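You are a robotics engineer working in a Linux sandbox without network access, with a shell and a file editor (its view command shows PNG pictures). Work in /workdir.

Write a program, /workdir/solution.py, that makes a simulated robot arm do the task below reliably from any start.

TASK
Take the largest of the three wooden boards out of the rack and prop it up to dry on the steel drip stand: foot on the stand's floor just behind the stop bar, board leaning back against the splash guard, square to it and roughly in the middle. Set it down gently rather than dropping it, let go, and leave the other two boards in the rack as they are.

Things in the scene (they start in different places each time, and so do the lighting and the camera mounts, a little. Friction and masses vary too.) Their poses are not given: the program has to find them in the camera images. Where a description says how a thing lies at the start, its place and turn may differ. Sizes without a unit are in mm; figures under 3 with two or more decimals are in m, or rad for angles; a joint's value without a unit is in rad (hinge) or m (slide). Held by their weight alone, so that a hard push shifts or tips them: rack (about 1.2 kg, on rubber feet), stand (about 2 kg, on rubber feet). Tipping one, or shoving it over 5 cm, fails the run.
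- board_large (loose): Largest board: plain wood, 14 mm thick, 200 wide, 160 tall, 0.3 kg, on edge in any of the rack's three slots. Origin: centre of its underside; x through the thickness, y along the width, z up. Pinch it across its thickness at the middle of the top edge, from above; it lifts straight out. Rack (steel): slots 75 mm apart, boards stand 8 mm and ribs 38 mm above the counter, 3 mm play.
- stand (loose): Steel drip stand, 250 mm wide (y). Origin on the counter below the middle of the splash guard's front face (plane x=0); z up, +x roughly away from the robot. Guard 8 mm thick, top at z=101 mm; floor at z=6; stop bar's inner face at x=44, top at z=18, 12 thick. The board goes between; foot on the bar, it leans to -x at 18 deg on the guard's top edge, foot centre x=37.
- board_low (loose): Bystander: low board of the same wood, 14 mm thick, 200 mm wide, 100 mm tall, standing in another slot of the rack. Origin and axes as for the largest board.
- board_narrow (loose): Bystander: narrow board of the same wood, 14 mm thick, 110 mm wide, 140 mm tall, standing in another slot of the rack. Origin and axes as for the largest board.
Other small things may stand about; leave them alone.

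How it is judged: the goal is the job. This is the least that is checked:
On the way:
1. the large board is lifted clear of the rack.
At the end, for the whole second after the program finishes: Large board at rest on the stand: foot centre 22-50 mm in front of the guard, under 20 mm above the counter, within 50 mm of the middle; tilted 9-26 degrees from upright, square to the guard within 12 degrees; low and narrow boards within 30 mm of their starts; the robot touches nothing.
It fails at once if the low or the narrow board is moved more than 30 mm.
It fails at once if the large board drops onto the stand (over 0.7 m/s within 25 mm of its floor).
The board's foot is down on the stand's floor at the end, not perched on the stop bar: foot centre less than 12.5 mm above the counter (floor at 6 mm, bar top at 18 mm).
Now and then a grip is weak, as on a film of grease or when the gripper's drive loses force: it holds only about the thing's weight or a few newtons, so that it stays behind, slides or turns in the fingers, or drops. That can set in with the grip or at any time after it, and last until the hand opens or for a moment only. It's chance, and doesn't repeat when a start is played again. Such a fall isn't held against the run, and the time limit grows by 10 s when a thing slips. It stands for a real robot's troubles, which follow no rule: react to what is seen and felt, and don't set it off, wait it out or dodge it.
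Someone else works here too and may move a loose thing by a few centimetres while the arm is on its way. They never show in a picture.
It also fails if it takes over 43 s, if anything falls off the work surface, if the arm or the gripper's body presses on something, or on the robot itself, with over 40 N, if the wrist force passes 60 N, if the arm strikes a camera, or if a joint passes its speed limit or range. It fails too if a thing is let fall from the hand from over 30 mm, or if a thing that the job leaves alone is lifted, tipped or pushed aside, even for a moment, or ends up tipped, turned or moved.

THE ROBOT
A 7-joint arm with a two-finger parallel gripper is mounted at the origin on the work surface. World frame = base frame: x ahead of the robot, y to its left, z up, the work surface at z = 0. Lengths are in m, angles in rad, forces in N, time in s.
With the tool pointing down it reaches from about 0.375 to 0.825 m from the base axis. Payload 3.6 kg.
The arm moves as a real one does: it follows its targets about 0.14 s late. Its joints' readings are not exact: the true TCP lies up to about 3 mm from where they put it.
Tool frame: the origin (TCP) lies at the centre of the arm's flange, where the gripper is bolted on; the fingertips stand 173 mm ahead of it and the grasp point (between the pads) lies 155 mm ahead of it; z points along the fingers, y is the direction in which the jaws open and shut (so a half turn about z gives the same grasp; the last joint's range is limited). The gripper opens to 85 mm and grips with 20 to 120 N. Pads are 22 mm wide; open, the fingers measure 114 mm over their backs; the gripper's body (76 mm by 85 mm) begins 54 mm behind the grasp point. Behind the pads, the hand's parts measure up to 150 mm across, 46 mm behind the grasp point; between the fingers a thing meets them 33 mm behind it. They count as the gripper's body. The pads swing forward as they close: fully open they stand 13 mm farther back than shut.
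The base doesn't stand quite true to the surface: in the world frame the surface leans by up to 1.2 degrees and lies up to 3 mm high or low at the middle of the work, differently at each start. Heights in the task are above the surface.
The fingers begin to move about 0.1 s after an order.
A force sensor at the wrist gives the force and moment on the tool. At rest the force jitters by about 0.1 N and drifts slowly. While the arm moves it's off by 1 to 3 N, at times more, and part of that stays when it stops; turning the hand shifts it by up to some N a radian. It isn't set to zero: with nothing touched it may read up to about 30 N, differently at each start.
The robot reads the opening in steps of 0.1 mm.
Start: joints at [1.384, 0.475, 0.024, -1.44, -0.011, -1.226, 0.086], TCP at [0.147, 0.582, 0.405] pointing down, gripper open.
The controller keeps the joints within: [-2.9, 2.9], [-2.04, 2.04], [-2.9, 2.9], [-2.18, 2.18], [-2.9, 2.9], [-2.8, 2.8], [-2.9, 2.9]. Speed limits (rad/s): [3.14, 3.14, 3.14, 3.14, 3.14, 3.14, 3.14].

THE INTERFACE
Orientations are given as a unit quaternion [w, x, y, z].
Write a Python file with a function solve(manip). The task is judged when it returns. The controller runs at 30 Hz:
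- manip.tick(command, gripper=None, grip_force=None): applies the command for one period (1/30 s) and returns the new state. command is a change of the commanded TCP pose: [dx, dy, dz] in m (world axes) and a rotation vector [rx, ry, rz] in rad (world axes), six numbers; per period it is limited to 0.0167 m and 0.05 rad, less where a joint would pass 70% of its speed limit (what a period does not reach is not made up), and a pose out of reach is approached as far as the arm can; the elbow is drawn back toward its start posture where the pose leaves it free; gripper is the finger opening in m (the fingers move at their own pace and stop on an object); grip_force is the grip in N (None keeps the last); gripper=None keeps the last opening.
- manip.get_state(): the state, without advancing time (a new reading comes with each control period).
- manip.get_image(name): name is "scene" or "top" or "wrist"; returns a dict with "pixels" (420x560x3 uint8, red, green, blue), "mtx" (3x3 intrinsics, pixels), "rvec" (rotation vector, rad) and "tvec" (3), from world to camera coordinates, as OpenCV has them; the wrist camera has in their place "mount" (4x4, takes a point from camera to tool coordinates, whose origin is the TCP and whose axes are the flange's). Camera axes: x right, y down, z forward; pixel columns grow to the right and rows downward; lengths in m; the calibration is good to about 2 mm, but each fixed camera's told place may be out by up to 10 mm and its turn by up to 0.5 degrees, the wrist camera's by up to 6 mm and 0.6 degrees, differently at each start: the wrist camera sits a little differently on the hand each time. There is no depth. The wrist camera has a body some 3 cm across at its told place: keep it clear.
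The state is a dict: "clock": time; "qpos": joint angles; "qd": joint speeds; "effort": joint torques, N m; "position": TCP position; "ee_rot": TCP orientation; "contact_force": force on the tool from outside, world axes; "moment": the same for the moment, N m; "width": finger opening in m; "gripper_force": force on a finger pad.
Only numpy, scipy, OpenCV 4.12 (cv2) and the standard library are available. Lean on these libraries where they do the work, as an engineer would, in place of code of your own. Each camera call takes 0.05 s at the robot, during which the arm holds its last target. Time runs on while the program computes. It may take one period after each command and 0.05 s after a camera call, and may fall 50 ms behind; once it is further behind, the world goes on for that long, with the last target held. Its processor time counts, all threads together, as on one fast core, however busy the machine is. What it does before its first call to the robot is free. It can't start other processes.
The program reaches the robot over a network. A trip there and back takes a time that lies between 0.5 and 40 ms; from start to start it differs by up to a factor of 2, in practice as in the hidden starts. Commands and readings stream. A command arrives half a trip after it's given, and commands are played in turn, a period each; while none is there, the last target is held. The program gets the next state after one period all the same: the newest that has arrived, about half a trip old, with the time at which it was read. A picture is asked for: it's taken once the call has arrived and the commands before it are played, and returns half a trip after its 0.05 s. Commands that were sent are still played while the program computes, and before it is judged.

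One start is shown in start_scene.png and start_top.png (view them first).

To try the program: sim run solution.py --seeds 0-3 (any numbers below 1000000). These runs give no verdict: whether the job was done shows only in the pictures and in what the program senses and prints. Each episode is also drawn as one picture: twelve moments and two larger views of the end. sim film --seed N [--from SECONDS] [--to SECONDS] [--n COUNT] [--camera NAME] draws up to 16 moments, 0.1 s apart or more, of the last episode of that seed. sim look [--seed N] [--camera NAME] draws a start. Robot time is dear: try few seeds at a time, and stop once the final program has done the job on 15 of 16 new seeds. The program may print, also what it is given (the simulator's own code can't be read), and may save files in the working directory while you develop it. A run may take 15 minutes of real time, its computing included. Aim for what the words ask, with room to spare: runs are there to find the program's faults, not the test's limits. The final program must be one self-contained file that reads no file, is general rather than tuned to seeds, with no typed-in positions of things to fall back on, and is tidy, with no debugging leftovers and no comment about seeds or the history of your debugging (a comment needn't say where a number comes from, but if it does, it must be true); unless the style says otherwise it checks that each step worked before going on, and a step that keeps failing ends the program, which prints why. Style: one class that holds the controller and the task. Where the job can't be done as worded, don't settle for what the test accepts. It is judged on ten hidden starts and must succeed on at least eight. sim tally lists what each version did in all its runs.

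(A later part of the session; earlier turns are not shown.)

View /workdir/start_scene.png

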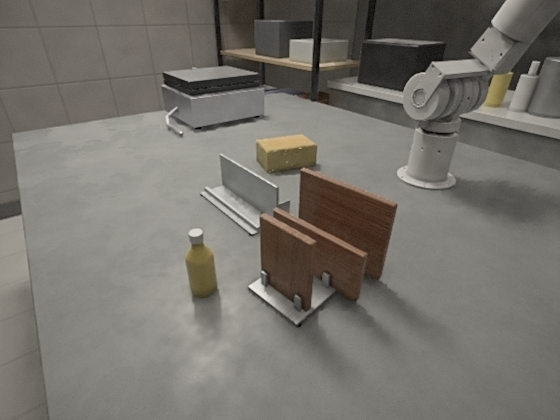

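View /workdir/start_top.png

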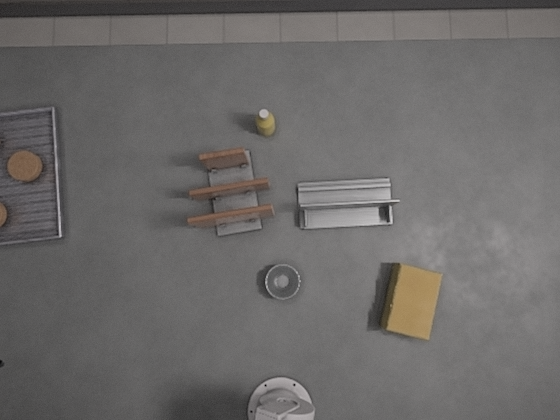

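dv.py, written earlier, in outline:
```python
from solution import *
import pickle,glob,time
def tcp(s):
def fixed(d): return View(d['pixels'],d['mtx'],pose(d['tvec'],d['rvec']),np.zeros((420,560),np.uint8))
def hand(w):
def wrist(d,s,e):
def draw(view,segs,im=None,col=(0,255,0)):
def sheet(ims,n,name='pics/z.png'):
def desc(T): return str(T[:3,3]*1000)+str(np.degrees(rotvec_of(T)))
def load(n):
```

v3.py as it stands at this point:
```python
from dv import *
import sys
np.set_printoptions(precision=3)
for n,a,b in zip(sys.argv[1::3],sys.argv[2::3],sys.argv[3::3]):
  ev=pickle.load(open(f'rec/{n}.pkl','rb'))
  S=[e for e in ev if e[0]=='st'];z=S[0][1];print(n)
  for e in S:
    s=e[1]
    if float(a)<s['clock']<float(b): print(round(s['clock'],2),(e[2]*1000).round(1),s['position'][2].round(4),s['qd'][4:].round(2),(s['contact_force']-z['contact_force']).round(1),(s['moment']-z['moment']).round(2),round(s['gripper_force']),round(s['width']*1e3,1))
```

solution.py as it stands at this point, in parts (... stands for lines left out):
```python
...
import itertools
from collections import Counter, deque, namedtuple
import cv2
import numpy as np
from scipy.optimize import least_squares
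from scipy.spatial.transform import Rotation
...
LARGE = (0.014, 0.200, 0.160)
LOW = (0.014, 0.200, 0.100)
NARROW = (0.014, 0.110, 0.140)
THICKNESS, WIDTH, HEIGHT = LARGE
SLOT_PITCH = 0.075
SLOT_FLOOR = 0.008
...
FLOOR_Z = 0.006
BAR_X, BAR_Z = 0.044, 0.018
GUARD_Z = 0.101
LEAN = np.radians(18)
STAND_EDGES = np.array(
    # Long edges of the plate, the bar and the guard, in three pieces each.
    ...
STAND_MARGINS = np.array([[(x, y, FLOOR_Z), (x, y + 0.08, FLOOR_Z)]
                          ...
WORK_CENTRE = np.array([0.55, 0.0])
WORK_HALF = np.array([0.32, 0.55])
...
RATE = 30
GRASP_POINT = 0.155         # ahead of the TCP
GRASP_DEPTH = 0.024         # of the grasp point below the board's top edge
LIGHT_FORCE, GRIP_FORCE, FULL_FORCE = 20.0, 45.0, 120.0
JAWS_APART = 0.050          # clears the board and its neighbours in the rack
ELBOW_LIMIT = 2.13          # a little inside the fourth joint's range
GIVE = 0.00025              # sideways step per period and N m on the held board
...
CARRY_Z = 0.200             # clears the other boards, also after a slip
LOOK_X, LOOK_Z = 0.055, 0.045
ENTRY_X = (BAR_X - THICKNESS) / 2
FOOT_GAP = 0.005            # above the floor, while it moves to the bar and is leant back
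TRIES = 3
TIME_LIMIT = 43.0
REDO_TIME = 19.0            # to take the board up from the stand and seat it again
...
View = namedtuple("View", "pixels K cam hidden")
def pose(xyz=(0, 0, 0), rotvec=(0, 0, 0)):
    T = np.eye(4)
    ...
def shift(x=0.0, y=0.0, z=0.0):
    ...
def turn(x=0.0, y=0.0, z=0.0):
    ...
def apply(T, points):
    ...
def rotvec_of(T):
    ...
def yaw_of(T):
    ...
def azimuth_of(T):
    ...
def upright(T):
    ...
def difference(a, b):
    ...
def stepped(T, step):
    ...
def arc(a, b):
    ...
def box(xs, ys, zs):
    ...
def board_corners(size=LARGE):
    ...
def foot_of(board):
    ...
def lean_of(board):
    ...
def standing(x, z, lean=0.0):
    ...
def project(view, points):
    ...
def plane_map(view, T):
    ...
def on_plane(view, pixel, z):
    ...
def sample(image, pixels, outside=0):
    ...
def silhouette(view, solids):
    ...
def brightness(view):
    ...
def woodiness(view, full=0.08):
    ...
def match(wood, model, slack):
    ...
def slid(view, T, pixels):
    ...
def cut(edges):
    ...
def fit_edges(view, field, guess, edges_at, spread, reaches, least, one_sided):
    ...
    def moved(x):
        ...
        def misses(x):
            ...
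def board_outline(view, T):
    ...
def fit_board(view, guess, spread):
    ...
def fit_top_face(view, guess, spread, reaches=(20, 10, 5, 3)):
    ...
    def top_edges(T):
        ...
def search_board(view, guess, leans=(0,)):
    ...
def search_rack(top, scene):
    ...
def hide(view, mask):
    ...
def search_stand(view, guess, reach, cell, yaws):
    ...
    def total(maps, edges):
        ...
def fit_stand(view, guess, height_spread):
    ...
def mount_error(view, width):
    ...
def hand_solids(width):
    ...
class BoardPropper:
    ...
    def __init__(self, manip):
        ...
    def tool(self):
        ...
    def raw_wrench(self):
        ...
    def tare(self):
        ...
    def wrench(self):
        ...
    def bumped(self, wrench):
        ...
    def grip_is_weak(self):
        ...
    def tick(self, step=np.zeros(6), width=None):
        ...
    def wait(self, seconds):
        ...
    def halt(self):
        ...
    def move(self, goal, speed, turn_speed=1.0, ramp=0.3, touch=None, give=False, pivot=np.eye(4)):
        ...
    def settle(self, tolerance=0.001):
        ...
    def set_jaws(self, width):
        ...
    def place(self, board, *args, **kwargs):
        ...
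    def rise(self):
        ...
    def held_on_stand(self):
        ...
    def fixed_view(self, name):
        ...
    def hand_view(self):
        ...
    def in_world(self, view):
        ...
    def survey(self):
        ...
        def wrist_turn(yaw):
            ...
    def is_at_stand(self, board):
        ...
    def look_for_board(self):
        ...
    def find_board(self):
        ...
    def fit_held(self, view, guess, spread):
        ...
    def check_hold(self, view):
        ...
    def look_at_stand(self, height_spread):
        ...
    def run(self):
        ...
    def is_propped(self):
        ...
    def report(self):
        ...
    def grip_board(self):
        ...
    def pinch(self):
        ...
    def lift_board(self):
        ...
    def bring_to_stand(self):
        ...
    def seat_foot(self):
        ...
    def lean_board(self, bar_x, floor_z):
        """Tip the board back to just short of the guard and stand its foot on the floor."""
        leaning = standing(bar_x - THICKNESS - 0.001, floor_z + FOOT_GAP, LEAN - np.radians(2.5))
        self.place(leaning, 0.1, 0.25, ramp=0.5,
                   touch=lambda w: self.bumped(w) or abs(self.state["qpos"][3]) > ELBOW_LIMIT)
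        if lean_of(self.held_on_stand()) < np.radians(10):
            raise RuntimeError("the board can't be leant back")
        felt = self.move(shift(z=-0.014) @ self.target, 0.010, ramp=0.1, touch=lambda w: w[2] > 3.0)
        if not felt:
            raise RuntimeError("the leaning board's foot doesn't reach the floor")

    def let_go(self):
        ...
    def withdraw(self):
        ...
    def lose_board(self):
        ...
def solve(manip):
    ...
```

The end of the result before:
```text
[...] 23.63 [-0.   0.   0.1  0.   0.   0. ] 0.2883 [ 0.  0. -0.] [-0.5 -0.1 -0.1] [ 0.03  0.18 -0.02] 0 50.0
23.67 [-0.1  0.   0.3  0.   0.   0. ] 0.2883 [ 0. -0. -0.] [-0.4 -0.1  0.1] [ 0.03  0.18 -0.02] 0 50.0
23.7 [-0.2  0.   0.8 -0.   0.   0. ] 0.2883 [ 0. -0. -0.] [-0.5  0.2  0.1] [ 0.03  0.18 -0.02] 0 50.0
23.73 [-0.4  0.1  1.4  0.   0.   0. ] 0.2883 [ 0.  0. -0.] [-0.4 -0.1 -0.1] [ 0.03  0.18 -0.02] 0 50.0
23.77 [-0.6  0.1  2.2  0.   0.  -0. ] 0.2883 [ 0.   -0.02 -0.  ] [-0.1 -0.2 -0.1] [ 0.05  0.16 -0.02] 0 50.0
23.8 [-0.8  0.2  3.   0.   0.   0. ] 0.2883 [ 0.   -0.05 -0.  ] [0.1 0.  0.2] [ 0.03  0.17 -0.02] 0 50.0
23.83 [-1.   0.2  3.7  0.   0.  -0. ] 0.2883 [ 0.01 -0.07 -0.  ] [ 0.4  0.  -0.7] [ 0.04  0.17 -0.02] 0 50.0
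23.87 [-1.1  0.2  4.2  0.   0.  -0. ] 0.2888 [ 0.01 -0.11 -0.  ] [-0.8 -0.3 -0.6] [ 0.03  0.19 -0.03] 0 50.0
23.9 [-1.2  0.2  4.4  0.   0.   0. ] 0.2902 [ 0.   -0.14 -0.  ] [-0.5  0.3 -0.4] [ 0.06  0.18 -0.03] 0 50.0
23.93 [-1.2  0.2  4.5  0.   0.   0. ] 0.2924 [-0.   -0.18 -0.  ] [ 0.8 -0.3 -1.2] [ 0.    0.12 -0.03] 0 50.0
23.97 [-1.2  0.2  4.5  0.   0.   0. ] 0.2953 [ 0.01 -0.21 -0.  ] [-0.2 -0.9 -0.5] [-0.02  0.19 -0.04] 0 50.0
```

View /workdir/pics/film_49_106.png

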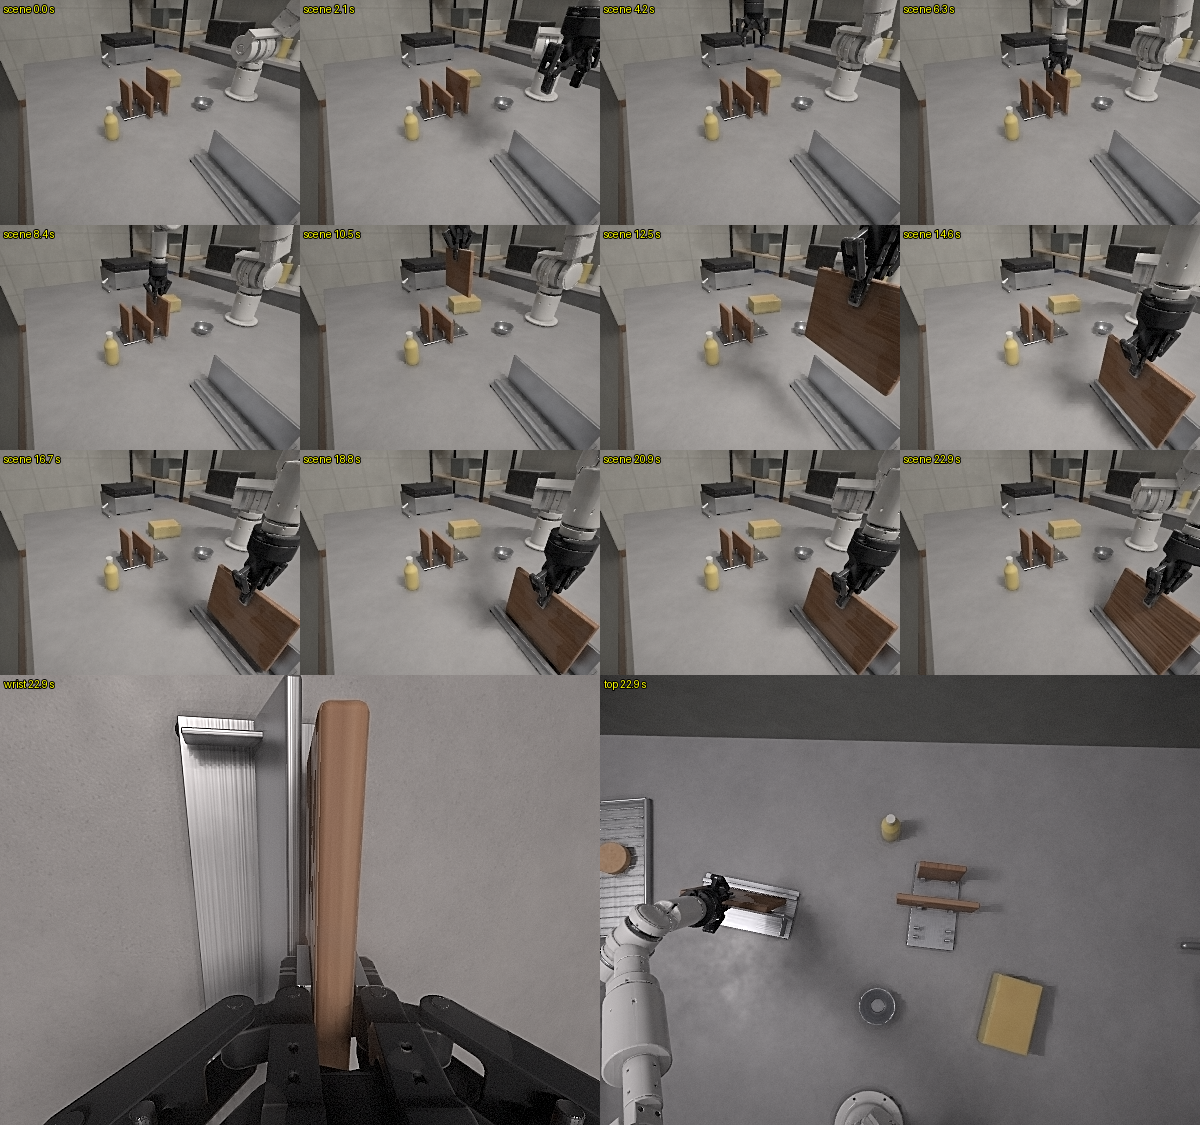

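```bash
cd /workdir; cat > t10.py <<'E'
from dv import *
for f in sorted(glob.glob('rec/*')):
    ev=pickle.load(open(f,'rb'));S=[e[1] for e in ev if e[0]=='st']
    t=np.array([s['clock'] for s in S]);qd=np.array([s['qd'] for s in S]);j=np.abs(np.diff(qd[:,6],2))/2;t=t[1:-1]
    L={}
    for e in ev:
        if e[0]=='log': L.setdefault(e[2][0],e[1])
    if 'open' not in L or 'down' not in L: continue
    ph={'pinch':(L['closed']-1.1,L['closed']+.1),'lift':(L['closed']+.1,L['closed']+1.8),'floor':(L['floor']-.6,L['floor']+.5),'bar':(L['bar']-.4,L['bar']+.5),'lean':(L['bar']+.5,L['leant']),'down':(L['down']-.3,L['down']+.3)}
    print(f,' '.join('%s %.2f'%(k,j[(t>a)&(t<b)].max()) for k,(a,b) in ph.items()))
E
python3 t10.py; python3 v3.py edc4e 7.6 8.4
```

```text
rec/32e39.pkl pinch 0.06 lift 0.01 floor 0.02 bar 0.12 lean 0.04 down 0.05
rec/3a726.pkl pinch 0.01 lift 0.01 floor 0.11 bar 0.03 lean 0.04 down 0.03
rec/3de1d.pkl pinch 0.01 lift 0.03 floor 0.01 bar 0.00 lean 0.02 down 0.07
rec/47a90.pkl pinch 0.00 lift 0.04 floor 0.01 bar 0.02 lean 0.02 down 0.07
rec/47cf5.pkl pinch 0.08 lift 0.01 floor 0.03 bar 0.18 lean 0.03 down 0.13
rec/4e01c.pkl pinch 0.02 lift 0.09 floor 0.02 bar 0.01 lean 0.02 down 0.01
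rec/4f51b.pkl pinch 0.09 lift 0.24 floor 0.01 bar 0.01 lean 0.06 down 0.01
rec/6d21b.pkl pinch 0.01 lift 0.02 floor 0.08 bar 0.03 lean 0.02 down 0.02
rec/71672.pkl pinch 0.12 lift 0.16 floor 0.01 bar 0.01 lean 0.04 down 0.02
rec/76f52.pkl pinch 0.08 lift 0.00 floor 0.02 bar 0.01 lean 0.07 down 0.05
rec/acbae.pkl pinch 0.06 lift 0.05 floor 0.04 bar 0.17 lean 0.02 down 0.02
rec/cba1d.pkl pinch 0.14 lift 0.05 floor 0.13 bar 0.18 lean 0.02 down 0.02
rec/cc23f.pkl pinch 0.07 lift 0.01 floor 0.02 bar 0.04 lean 0.04 down 0.13
rec/edc4e.pkl pinch 0.12 lift 0.37 floor 0.02 bar 0.02 lean 0.03 down 0.08
edc4e
7.69 [0. 0. 0. 0. 0. 0.] 0.2931 [-0. -0.  0.] [-0.7  1.1  9.3] [ 0.2  -0.04 -0.1 ] 47 13.5
7.72 [ 0. -0.  0.  0.  0. -0.] 0.2931 [-0. -0.  0.] [-0.6  1.3  9.6] [ 0.2  -0.04 -0.1 ] 47 13.5
7.76 [ 0.  -0.   0.1  0.   0.  -0. ] 0.2931 [-0. -0.  0.] [-0.6  1.1  9.6] [ 0.21 -0.03 -0.1 ] 47 13.5
7.79 [ 0.  -0.   0.3  0.   0.  -0. ] 0.2931 [-0. -0.  0.] [-0.6  1.1 10. ] [ 0.2  -0.04 -0.1 ] 47 13.5
7.83 [ 0.  -0.   0.5  0.   0.  -0. ] 0.293 [-0. -0.  0.] [-0.7  1.3 10.1] [ 0.21 -0.04 -0.1 ] 47 13.5
7.86 [ 0.  -0.   0.8  0.   0.  -0. ] 0.293 [-0.01 -0.01  0.  ] [-0.5  1.  10.2] [ 0.22 -0.06 -0.1 ] 47 13.5
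7.89 [ 0.  -0.   1.1  0.   0.  -0. ] 0.2931 [-0.  0.  0.] [-0.4  1.   8.1] [ 0.16 -0.07 -0.1 ] 47 13.5
7.92 [ 0.  -0.   1.3  0.   0.  -0. ] 0.2931 [-0.  0. -0.] [-0.6  0.6  4.3] [ 0.11 -0.05 -0.06] 47 13.5
7.96 [ 0.  -0.   1.5  0.   0.  -0. ] 0.2932 [-0.   -0.04  0.01] [ 0.6  0.  -1.2] [-0.04 -0.24 -0.02] 46 13.5
7.99 [ 0.  -0.   1.6  0.   0.  -0. ] 0.2933 [ 0.   -0.06 -0.35] [-1.   0.2 -4. ] [-0.07 -0.27 -0.02] 45 13.5
8.03 [ 0.1 -0.   1.6  0.   0.  -0. ] 0.2939 [-0.02 -0.05  0.03] [ 1.9 -0.  -3.1] [-0.05 -0.62  0.04] 45 13.5
8.06 [ 0.1 -0.   1.6  0.   0.  -0. ] 0.2948 [-0.01 -0.06  0.02] [ 3.2 -0.4 -4. ] [-0.13 -1.14  0.04] 45 13.5
8.09 [ 0.2 -0.   1.5  0.   0.  -0. ] 0.2959 [-0.01 -0.09  0.02] [ 4.2 -0.5 -4.9] [-0.18 -1.5   0.06] 45 13.5
8.12 [ 0.2 -0.   1.3  0.   0.  -0. ] 0.2975 [-0.02 -0.12  0.02] [ 4.7 -0.1 -3.9] [-0.14 -1.46  0.09] 45 13.5
8.16 [ 0.2 -0.   1.1  0.   0.  -0. ] 0.2992 [-0.02 -0.13  0.02] [ 4.  0. -4.] [-0.11 -1.36  0.09] 45 13.5
8.19 [ 0.2 -0.   0.8  0.   0.  -0. ] 0.301 [-0.02 -0.13  0.02] [ 3.9  0.  -3.5] [-0.1  -1.22  0.09] 45 13.5
8.22 [ 0.2 -0.   0.5  0.   0.  -0. ] 0.3026 [-0.02 -0.12  0.02] [ 3.1  0.1 -3.9] [-0.08 -1.06  0.11] 45 13.5
8.26 [ 0.2 -0.   0.3  0.   0.  -0. ] 0.3042 [-0.01 -0.11  0.02] [ 2.6  0.3 -3.3] [-0.06 -0.92  0.11] 45 13.5
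8.29 [ 0.2 -0.   0.1  0.   0.  -0. ] 0.3054 [-0.01 -0.09  0.02] [ 2.7 -0.1 -3.6] [-0.04 -0.77  0.08] 45 13.5
8.32 [ 0.2 -0.   0.   0.   0.  -0. ] 0.3065 [-0.01 -0.08  0.02] [ 1.5 -0.  -3.2] [-0.03 -0.61  0.06] 45 13.5
8.36 [ 0.2 -0.   0.   0.   0.  -0. ] 0.3073 [-0.01 -0.06  0.02] [ 1.3  0.1 -3.3] [-0.02 -0.46  0.04] 45 13.5
8.39 [ 0.1 -0.   0.   0.   0.  -0. ] 0.3078 [-0.01 -0.05  0.01] [ 0.4  0.3 -3. ] [-0.01 -0.31  0.02] 45 13.5
```

```bash
cd /workdir; python3 - <<'E'
s=open('dev.py').read()
s=s.replace("""        felt = self.move(shift(z=-0.014) @ self.target, 0.010""","""        global GRIP_FORCE
        base=self.target
        for GRIP_FORCE in (20.0,45.0,80.0):
          self.wait(0.3)
          for dx in (0.0,0.003,-0.005):
            n=len(_L['ev'])
            top=shift(*(dx*self.stand[:3,0]))@base
            self.move(shift(z=-0.009)@top,0.02,ramp=0.1);self.wait(0.25);self.move(base,0.03,ramp=0.1)
            S=[e[1] for e in _L['ev'][n:] if e[0]=='st'];qd=np.array([x['qd'] for x in S]);F=np.array([x['contact_force'] for x in S])-self.zero[:3]
            log('EXP',GRIP_FORCE,dx,'j7 %.2f'%np.abs(qd[:,6]).max(),'dF %.1f'%np.abs(np.diff(F,2,axis=0)).max(),'F',np.abs(F).max(0))
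        GRIP_FORCE=45.0
        return
        felt = self.move(shift(z=-0.014) @ self.target, 0.010""")
open('f_exp.py','w').write(s)
E
sim run f_exp.py --seeds 106,4,5 | grep -E "^seed|peaks|EXP"
```

```text
seed 106: ran (43.43 s, 0.64 s of it while the program computed)
  peaks (forces smoothed over 0.04 s; joint_speed as a share of its limit): {'wrist_N': 27.55, 'joint_speed': 0.3}
    24.2 EXP 20 0 j7 0.12 dF 6.4 F [ 6.66  1.92 22.96]
    25.9 EXP 20 0.003 j7 0.18 dF 8.0 F [10.84  3.69 28.6 ]
    27.8 EXP 20 -0.005 j7 0.17 dF 2.4 F [ 1.93  1.03 15.19]
    29.8 EXP 45 0 j7 0.19 dF 6.9 F [ 5.04  2.87 19.58]
    31.6 EXP 45 0.003 j7 0.09 dF 8.4 F [ 9.69  5.43 27.74]
    33.4 EXP 45 -0.005 j7 0.11 dF 2.6 F [ 1.8   1.38 15.22]
    35.4 EXP 80 0 j7 0.32 dF 6.0 F [ 4.9   2.69 19.47]
    37.2 EXP 80 0.003 j7 0.17 dF 6.3 F [10.02  5.61 27.75]
    39.0 EXP 80 -0.005 j7 0.16 dF 2.2 F [ 1.55  1.52 14.71]
seed 4: stopped at 29.94 s: joint 7 passed its speed limit (29.94 s, 0.58 s of it while the program computed)
  peaks (forces smoothed over 0.04 s; joint_speed as a share of its limit): {'wrist_N': 26.6, 'joint_speed': 1.36}
    23.4 EXP 20 0 j7 2.59 dF 15.4 F [ 7.96  7.27 28.69]
    25.2 EXP 20 0.003 j7 1.19 dF 14.2 F [ 7.92  9.39 19.95]
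    27.1 EXP 20 -0.005 j7 0.99 dF 12.8 F [ 9.27 10.98  5.04]
    29.1 EXP 45 0 j7 0.78 dF 7.6 F [3.22 9.1  9.58]
seed 5: stopped at 43.00 s: out of time (43.0 s, 0.5 s of it while the program computed)
  peaks (forces smoothed over 0.04 s; joint_speed as a share of its limit): {'wrist_N': 19.49, 'joint_speed': 0.32}
    26.1 EXP 20 0 j7 0.15 dF 5.7 F [ 5.    1.37 15.62]
    27.8 EXP 20 0.003 j7 0.22 dF 5.0 F [10.91  1.77 20.38]
    29.6 EXP 20 -0.005 j7 0.18 dF 3.3 F [ 6.21  1.95 10.67]
    31.7 EXP 45 0 j7 0.23 dF 3.5 F [ 4.17  2.88 13.77]
    33.5 EXP 45 0.003 j7 0.09 dF 5.0 F [10.84  1.69 20.2 ]
    35.3 EXP 45 -0.005 j7 0.22 dF 2.4 F [ 6.56  1.71 11.28]
    37.3 EXP 80 0 j7 0.40 dF 3.5 F [ 4.28  3.16 13.83]
    39.1 EXP 80 0.003 j7 0.16 dF 7.2 F [10.68  1.92 20.26]
    40.9 EXP 80 -0.005 j7 0.24 dF 1.9 F [ 6.72  1.75 11.41]
seed 4 drawn, picture: /workdir/pics/film_53_4.png
seed 5 drawn, picture: /workdir/pics/film_53_5.png
seed 106 drawn, picture: /workdir/pics/film_53_106.png
```

```bash
cd /workdir; python3 v3.py 71672 22.0 23.4 71672 25.5 27.0 71672 29.3 30 | cut -c1-150
```

```text
71672
22.02 [ 0.   0.  -0.6  0.   0.  -0. ] 0.2943 [ 0.01  0.05 -0.01] [ 0.7  0.8 -3.6] [ 0.08  0.38 -0.02] 116 12.7
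22.05 [ 0.   0.  -0.6  0.   0.  -0. ] 0.2938 [ 0.02  0.04 -0.01] [ 0.5  0.5 -3.5] [ 0.07  0.36 -0.02] 116 12.7
22.08 [ 0.   0.  -0.6  0.   0.  -0. ] 0.293 [ 0.02  0.04 -0.01] [-0.1  0.3 -3.7] [ 0.08  0.4  -0.03] 116 12.7
22.12 [ 0.   0.  -0.6  0.   0.  -0. ] 0.2922 [ 0.02  0.05 -0.01] [-0.1  0.3 -4.3] [ 0.08  0.42 -0.02] 116 12.7
22.15 [ 0.   0.  -0.6  0.   0.  -0. ] 0.2914 [ 0.02  0.05 -0.01] [ 0.3  0.2 -4.3] [ 0.08  0.42 -0.03] 116 12.7
22.18 [ 0.   0.  -0.6  0.   0.  -0. ] 0.2905 [ 0.02  0.05 -0.02] [ 0.2  0.6 -4.4] [ 0.08  0.41 -0.03] 116 12.7
22.22 [ 0.   0.  -0.6  0.   0.  -0. ] 0.2898 [ 0.    0.06 -0.02] [-0.2  1.3 -0.9] [-0.09  0.31  0.  ] 117 12.7
22.25 [ 0.   0.  -0.3  0.   0.  -0. ] 0.2894 [ 0.01  0.06 -0.02] [-0.8  1.7  3.6] [-0.3   0.24 -0.05] 117 12.7
22.28 [ 0.   0.  -0.1  0.   0.  -0. ] 0.2891 [ 0.    0.06 -0.02] [-2.1  1.5  9.4] [-0.45  0.19 -0.06] 118 12.7
22.32 [ 0.  0.  0.  0.  0. -0.] 0.2889 [-0.03  0.03 -0.02] [-4.4  2.6 16.9] [-0.21  0.32  0.03] 120 12.7
22.35 [ 0.  0.  0.  0.  0. -0.] 0.2889 [-0.04  0.02  0.  ] [-5.7  3.2 20.2] [-0.05  0.48  0.04] 120 12.7
22.38 [ 0.  0.  0.  0.  0. -0.] 0.2888 [-0.04  0.01  0.02] [-6.9  2.8 22.7] [-0.03  0.68 -0.08] 121 12.7
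22.42 [ 0.  0.  0.  0.  0. -0.] 0.2888 [ 0.02  0.01 -0.01] [-7.9  3.4 23.7] [ 0.03  0.75 -0.06] 121 12.7
22.45 [ 0.  0.  0.  0.  0. -0.] 0.2888 [ 0.01  0.01 -0.01] [-8.   3.7 23.6] [ 0.07  0.78 -0.05] 121 12.7
22.48 [ 0.  0.  0.  0.  0. -0.] 0.2888 [ 0.01  0.01 -0.  ] [-8.   3.6 23.8] [ 0.08  0.78 -0.05] 121 12.7
22.52 [ 0.  0.  0.  0.  0. -0.] 0.2888 [ 0.01  0.   -0.01] [-7.9  3.3 23.6] [ 0.08  0.77 -0.06] 121 12.7
22.55 [0. 0. 0. 0. 0. 0.] 0.2888 [ 0.01  0.   -0.01] [-8.   3.2 23.7] [ 0.08  0.76 -0.05] 121 12.7
22.58 [0. 0. 0. 0. 0. 0.] 0.2888 [ 0.01  0.   -0.01] [-7.9  3.1 23.8] [ 0.08  0.73 -0.05] 121 12.7
22.62 [0. 0. 0. 0. 0. 0.] 0.2888 [ 0.01  0.   -0.01] [-8.1  3.5 24.1] [ 0.08  0.71 -0.05] 121 12.7
22.65 [0. 0. 0. 0. 0. 0.] 0.2888 [ 0.01  0.   -0.01] [-8.   3.4 23.9] [ 0.09  0.69 -0.04] 121 12.7
22.68 [0. 0. 0. 0. 0. 0.] 0.2888 [ 0.01  0.   -0.01] [-7.8  3.2 24.2] [ 0.08  0.67 -0.05] 121 12.7
22.72 [0. 0. 0. 0. 0. 0.] 0.2888 [ 0.01  0.   -0.  ] [-8.   3.2 24.5] [ 0.07  0.65 -0.05] 121 12.7
22.75 [0. 0. 0. 0. 0. 0.] 0.2888 [ 0.01  0.   -0.01] [-7.8  3.3 24.4] [ 0.07  0.63 -0.06] 121 12.7
22.78 [0. 0. 0. 0. 0. 0.] 0.2888 [ 0.01  0.   -0.01] [-7.8  3.3 24.5] [ 0.07  0.59 -0.05] 121 12.7
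22.82 [ 0.   0.   0.1 -0.   0.   0. ] 0.2887 [ 0.01  0.   -0.  ] [-7.5  3.3 24.6] [ 0.06  0.58 -0.05] 121 12.7
22.85 [ 0.   0.   0.5 -0.   0.   0. ] 0.2887 [ 0.01  0.   -0.01] [-7.8  3.3 24.6] [ 0.06  0.54 -0.05] 121 12.7
22.88 [ 0.   0.   0.8 -0.   0.   0. ] 0.2887 [ 0.01  0.   -0.  ] [-7.3  3.1 24.7] [ 0.03  0.49 -0.05] 121 12.7
22.92 [ 0.   0.   0.9 -0.   0.   0. ] 0.2887 [ 0.  0. -0.] [-6.8  3.  23.7] [ 0.01  0.42 -0.06] 121 12.7
22.95 [ 0.   0.   0.9 -0.   0.   0. ] 0.2887 [ 0.  0. -0.] [-6.4  3.  22.8] [-0.    0.37 -0.05] 121 12.7
22.98 [ 0.   0.   0.9 -0.   0.   0. ] 0.2887 [ 0. -0.  0.] [-6.   2.5 21.9] [-0.02  0.33 -0.06] 120 12.7
23.02 [ 0.  -0.   0.9 -0.   0.  -0. ] 0.2888 [-0.   -0.02 -0.  ] [-5.5  2.4 20.9] [-0.1   0.2  -0.07] 120 12.7
23.05 [ 0.   0.   0.9 -0.   0.  -0. ] 0.2888 [ 0.02 -0.01 -0.08] [-4.   1.3 19.5] [-0.29 -0.18 -0.1 ] 120 12.7
23.08 [ 0.   0.   0.9 -0.   0.  -0. ] 0.2888 [ 0.   -0.01 -0.32] [-4.1  1.2 19.1] [-0.25 -0.21 -0.1 ] 120 12.7
23.12 [ 0.   0.   0.9 -0.   0.  -0. ] 0.2888 [-0.01 -0.03 -0.37] [-2.9 -0.5 14.1] [-0.48 -0.13 -0.15] 119 12.7
23.15 [ 0.   0.   0.8 -0.   0.  -0. ] 0.2889 [ 0.05 -0.04 -0.09] [-0.   0.2  8.7] [-0.39 -0.29  0.06] 118 12.7
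23.18 [ 0.   0.   0.5 -0.   0.  -0. ] 0.2891 [-0.04 -0.07  0.09] [1.4 1.1 3.5] [-0.5  -0.52  0.05] 117 12.7
23.22 [ 0.   0.   0.1 -0.   0.  -0. ] 0.2893 [-0.02 -0.09 -0.04] [ 1.1 -0.1  2. ] [-0.35 -0.23  0.04] 117 12.7
23.25 [ 0.  0.  0. -0.  0. -0.] 0.2896 [ 0.04 -0.15  0.03] [1.3 0.9 0.7] [-0.38 -0.1   0.02] 117 12.7
23.28 [ 0.  0.  0. -0.  0. -0.] 0.2901 [ 0.1  -0.02 -0.2 ] [ 2.5 -1.5 -2.4] [ 0.17 -0.22  0.28] 116 12.7
23.32 [ 0.  0.  0. -0.  0. -0.] 0.2906 [-0.06 -0.07  0.49] [ 4.5  7.2 -2.8] [-1.13  0.02 -0.12] 115 12.7
23.35 [ 0.  0.  0. -0.  0. -0.] 0.291 [ 0.41 -0.09  2.59] [ 2.2  0.5 -2.1] [-0.32 -0.11 -0.01] 135 12.8
23.38 [ 0.  0.  0. -0.  0. -0.] 0.2913 [-0.02 -0.04  1.69] [ 2.1  0.4 -2.7] [ 0.23 -0.34  0.2 ] 115 13.0
71672
25.52 [-0.3  0.1 -0.6 -0.   0.  -0. ] 0.2936 [-0.06  0.05  0.06] [ 1.4  1.5 -8. ] [0.41 0.23 0.07] 81 13.1
25.55 [-0.3  0.1 -0.6 -0.   0.  -0. ] 0.2937 [ 0.    0.07 -0.02] [ 0.7 -0.3 -3.9] [ 0.13  0.3  -0.03] 81 13.1
25.58 [-0.3  0.1 -0.6 -0.   0.  -0. ] 0.2935 [ 0.02  0.05 -0.02] [ 0.6 -0.2 -3.8] [ 0.06  0.33 -0.03] 81 13.1
25.62 [-0.3  0.1 -0.6 -0.   0.  -0. ] 0.293 [ 0.02  0.05 -0.02] [ 0.   0.2 -4.5] [ 0.11  0.38 -0.03] 81 13.1
25.65 [-0.3  0.1 -0.6  0.   0.   0. ] 0.2925 [ 0.02  0.05 -0.02] [ 0.1 -0.2 -4.7] [ 0.12  0.41 -0.03] 81 13.1
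25.68 [-0.3  0.1 -0.6 -0.   0.  -0. ] 0.292 [0.02 0.06 0.3 ] [ 0.2  0.1 -4.4] [0.12 0.38 0.  ] 81 13.1
25.72 [-0.3  0.1 -0.6 -0.   0.  -0. ] 0.2916 [ 0.1   0.08 -0.07] [ 1.4 -0.6 -4.4] [0.36 0.1  0.2 ] 81 13.1
25.75 [-0.3  0.1 -0.6  0.   0.   0. ] 0.2912 [-0.32  0.04  0.47] [ 2.5  6.2 -2.3] [-1.89  0.22 -0.5 ] 90 13.1
25.78 [-0.3  0.1 -0.5  0.   0.  -0. ] 0.2909 [-0.14 -0.03 -0.22] [ 2.   0.1 -1.7] [-1.1   0.01 -0.27] 92 13.1
25.82 [-0.2  0.  -0.3  0.   0.  -0. ] 0.2903 [ 0.13  0.15 -0.17] [ 2.  -7.9 -3.2] [ 0.57 -0.23  0.22] 92 13.1
25.85 [-0.   0.  -0.1 -0.   0.  -0. ] 0.2896 [ 0.32  0.13 -0.02] [  2.8 -10.7  -4.2] [ 1.7  -0.47  0.56] 91 13.1
25.88 [ 0.  0.  0. -0.  0. -0.] 0.2891 [0.34 0.08 0.45] [ 4.9 -8.  -3.4] [ 1.59 -0.99  0.59] 90 13.1
25.92 [ 0.  0.  0. -0.  0. -0.] 0.2886 [0.31 0.07 0.68] [ 6.3 -5.7 -2.7] [ 1.32 -1.29  0.55] 89 13.1
25.95 [ 0.  0.  0. -0.  0. -0.] 0.2883 [0.31 0.05 0.8 ] [ 6.7 -7.  -2.5] [ 1.37 -1.39  0.57] 88 13.1
25.98 [ 0.  0.  0. -0.  0. -0.] 0.2881 [0.31 0.04 0.82] [ 6.5 -8.7 -2. ] [ 1.43 -1.44  0.59] 88 13.1
26.02 [ 0.  0.  0. -0.  0. -0.] 0.288 [0.27 0.04 0.61] [  6.1 -10.7  -1.5] [ 1.29 -1.41  0.54] 88 13.1
26.05 [ 0.  0.  0. -0.  0. -0.] 0.2879 [0.13 0.08 0.09] [  5.9 -10.6  -0.5] [ 0.66 -1.39  0.34] 88 13.1
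26.08 [ 0.  0.  0. -0.  0. -0.] 0.2879 [-0.12 -0.04 -0.41] [ 6.6 -7.   0.7] [-0.47 -1.17 -0.02] 89 13.1
26.12 [0. 0. 0. 0. 0. 0.] 0.2878 [-0.29 -0.08 -0.83] [ 7.1 -0.4  1.1] [-1.68 -1.01 -0.4 ] 88 13.1
26.15 [0. 0. 0. 0. 0. 0.] 0.2878 [-0.3  -0.04 -0.58] [8.3 5.9 0.7] [-2.21 -0.92 -0.55] 88 13.1
26.18 [0. 0. 0. 0. 0. 0.] 0.2878 [-0.09  0.   -0.07] [ 8.2  7.6 -0.4] [-1.71 -1.08 -0.39] 88 13.1
26.22 [0. 0. 0. 0. 0. 0.] 0.2878 [0.1  0.06 0.33] [ 7.5  3.5 -1.1] [-0.29 -1.21  0.04] 89 13.1
26.25 [0. 0. 0. 0. 0. 0.] 0.2878 [0.28 0.02 0.79] [ 6.8 -4.1 -1.3] [ 0.96 -1.38  0.42] 88 13.1
26.28 [0. 0. 0. 0. 0. 0.] 0.2878 [0.26 0.02 0.62] [  6.  -10.1  -0.9] [ 1.24 -1.42  0.5 ] 88 13.1
26.32 [0. 0. 0. 0. 0. 0.] 0.2878 [ 0.06  0.07 -0.12] [ 6.1 -9.8  0.1] [ 0.31 -1.38  0.22] 88 13.1
26.35 [0. 0. 0. 0. 0. 0.] 0.2878 [-0.24 -0.11 -0.73] [ 6.8 -3.   0.9] [-1.25 -1.08 -0.26] 88 13.1
26.38 [ 0.1 -0.   0.1  0.   0.  -0. ] 0.2878 [-0.31 -0.04 -0.69] [7.9 4.8 0.5] [-2.18 -0.96 -0.55] 87 13.1
26.42 [ 0.2 -0.   0.4  0.   0.  -0. ] 0.2878 [-0.09  0.   -0.09] [ 8.3  7.4 -0.3] [-1.75 -1.11 -0.4 ] 88 13.1
26.45 [ 0.4 -0.1  0.7 -0.   0.  -0. ] 0.2878 [0.12 0.03 0.4 ] [ 7.8  2.3 -1.1] [-0.12 -1.3   0.1 ] 88 13.1
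26.48 [ 0.4 -0.1  0.8  0.   0.  -0. ] 0.2878 [0.29 0.02 0.86] [ 6.5 -6.2 -1.1] [ 1.13 -1.47  0.47] 87 13.1
26.52 [ 0.4 -0.1  0.8  0.   0.  -0. ] 0.2878 [0.21 0.04 0.37] [  5.8 -11.   -0.6] [ 1.01 -1.49  0.44] 88 13.1
26.55 [ 0.4 -0.1  0.8  0.   0.   0. ] 0.2878 [-0.12 -0.04 -0.44] [ 6.8 -7.4  0.7] [-0.44 -1.31 -0.  ] 88 13.1
26.58 [ 0.4 -0.1  0.8 -0.  -0.  -0. ] 0.2878 [-0.31 -0.06 -0.99] [9.1 1.4 1. ] [-2.   -1.28 -0.47] 87 13.1
26.62 [ 0.4 -0.1  0.8 -0.   0.  -0. ] 0.288 [-0.09 -0.05 -0.1 ] [ 9.1  7.4 -0.3] [-1.75 -1.32 -0.38] 87 13.1
26.65 [ 0.4 -0.1  0.8  0.   0.  -0. ] 0.2882 [ 0.13 -0.05  0.46] [ 8.4  1.6 -1.8] [ 0.06 -1.36  0.17] 88 13.1
26.68 [ 0.4 -0.1  0.8  0.  -0.  -0. ] 0.2885 [ 0.28 -0.07  0.8 ] [ 7.1 -4.1 -2.5] [ 1.1  -1.37  0.48] 89 13.1
26.72 [ 0.4 -0.1  0.8  0.   0.   0. ] 0.2888 [ 0.3  -0.06  0.8 ] [ 6.  -7.1 -2.8] [ 1.44 -1.3   0.57] 89 13.1
26.75 [ 0.4 -0.1  0.7 -0.   0.  -0. ] 0.2891 [ 0.31 -0.07  0.69] [ 5.3 -7.3 -3.3] [ 1.53 -1.15  0.59] 89 13.1
26.78 [ 0.2 -0.   0.4 -0.  -0.  -0. ] 0.2895 [ 0.3  -0.06  0.51] [ 5.  -6.  -4.1] [ 1.46 -0.99  0.55] 89 13.1
26.82 [ 0.1 -0.   0.1  0.   0.  -0. ] 0.2899 [ 0.22 -0.06  0.19] [ 4.4 -2.4 -3.9] [ 1.08 -0.77  0.43] 90 13.1
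26.85 [ 0.  0.  0.  0.  0. -0.] 0.2902 [ 0.06 -0.01  0.05] [ 4.4  3.  -3.9] [ 0.16 -0.58  0.16] 91 13.1
26.88 [ 0.  0.  0.  0.  0. -0.] 0.2906 [-0.13 -0.08  0.17] [ 4.4  7.1 -3.2] [-1.05 -0.41 -0.18] 90 13.1
26.92 [ 0.  0.  0.  0.  0. -0.] 0.291 [-0.32 -0.11  0.27] [ 4.2  8.5 -2.8] [-1.9  -0.13 -0.42] 90 13.1
26.95 [ 0.  0.  0.  0.  0. -0.] 0.2914 [-0.32 -0.08  0.04] [ 3.3  5.3 -1.9] [-1.88  0.01 -0.42] 89 13.1
26.98 [ 0.  0.  0.  0.  0. -0.] 0.2917 [-0.12 -0.15 -0.2 ] [ 2.1 -1.  -2.3] [-0.84  0.   -0.12] 90 13.1
71672
29.32 [ 0.2 -0.  -0.6 -0.  -0.   0. ] 0.2932 [ 0.21  0.05 -0.25] [ 0.2 -8.4 -4.4] [1.11 0.01 0.39] 91 13.1
29.35 [ 0.2 -0.  -0.6 -0.   0.   0. ] 0.2931 [ 0.36  0.06 -0.64] [-1.1 -7.9 -5.9] [ 1.99 -0.06  0.57] 91 13.1
29.38 [ 0.2 -0.  -0.6 -0.   0.   0. ] 0.2932 [ 0.16  0.1  -0.61] [-0.2 -1.7 -4.9] [1.27 0.21 0.31] 92 13.1
29.42 [ 0.2 -0.  -0.6  0.   0.   0. ] 0.2932 [-0.16 -0.02  0.12] [ 1.7  5.3 -4.1] [-0.22  0.64 -0.12] 92 13.1
29.45 [ 0.2 -0.  -0.6 -0.   0.  -0. ] 0.293 [-0.28  0.07  0.36] [ 3.1  8.9 -2.9] [-1.48  0.74 -0.47] 91 13.1
29.48 [ 0.2 -0.  -0.6 -0.   0.  -0. ] 0.2925 [-0.26  0.05  0.88] [ 2.   7.3 -2.7] [-1.73  0.68 -0.54] 90 13.1
29.52 [ 0.2 -0.  -0.6 -0.   0.  -0. ] 0.2919 [-0.07  0.07  0.61] [-0.3  0.7 -3.4] [-0.9   0.47 -0.31] 91 13.1
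29.55 [ 0.2 -0.  -0.6  0.   0.   0. ] 0.2912 [ 0.14 -0.01  0.04] [-2.  -5.7 -4.4] [0.51 0.25 0.08] 91 13.1
29.58 [ 0.2 -0.  -0.6 -0.   0.   0. ] 0.2905 [ 0.27  0.06 -0.56] [-2.9 -9.  -5.6] [1.68 0.05 0.41] 91 13.1
29.62 [ 0.2 -0.  -0.5 -0.   0.   0. ] 0.2898 [ 0.32  0.08 -0.95] [-2.4 -6.6 -5.8] [1.95 0.05 0.49] 91 13.1
29.65 [ 0.1 -0.  -0.3 -0.   0.   0. ] 0.289 [ 0.17  0.12 -0.82] [-0.5 -1.  -4.4] [1.11 0.24 0.27] 92 13.1
29.68 [ 0.  -0.  -0.1 -0.  -0.   0. ] 0.2885 [ 0.11  0.1  -0.36] [-0.   1.4 -1.2] [0.36 0.3  0.1 ] 92 13.1
29.72 [ 0.  0.  0. -0. -0.  0.] 0.2878 [ 0.05 -0.09  1.63] [ 3.3 -3.9 -3.4] [0.09 0.91 0.16] 87 13.1
29.75 [ 0.  0.  0. -0. -0.  0.] 0.2871 [ 0.15  0.04 -0.23] [-1.7 -5.4 -5.8] [1.11 0.29 0.2 ] 78 13.1
29.78 [ 0.  0.  0. -0. -0.  0.] 0.2865 [-0.11 -0.01  2.35] [ 5.1 -1.  -4.7] [-1.36  0.41 -0.38] 86 13.1
29.82 [ 0.  0.  0. -0. -0.  0.] 0.2861 [-0.11 -0.   -0.05] [ 2.8  4.  -6.9] [-0.37  0.37 -0.09] 82 13.1
29.85 [ 0.  0.  0. -0. -0.  0.] 0.2859 [ 0.25  0.06 -0.22] [ 1.2  2.1 -3.1] [1.22 0.02 0.31] 84 13.1
29.88 [ 0.  0.  0. -0. -0.  0.] 0.2857 [0.06 0.   0.4 ] [ 4.9  1.7 -4. ] [ 0.71 -0.31  0.13] 89 13.1
29.92 [ 0.  0.  0. -0. -0.  0.] 0.2857 [0.09 0.14 0.68] [-3.9 -7.  -3.9] [-0.43 -0.3  -0.26] 90 13.1
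```

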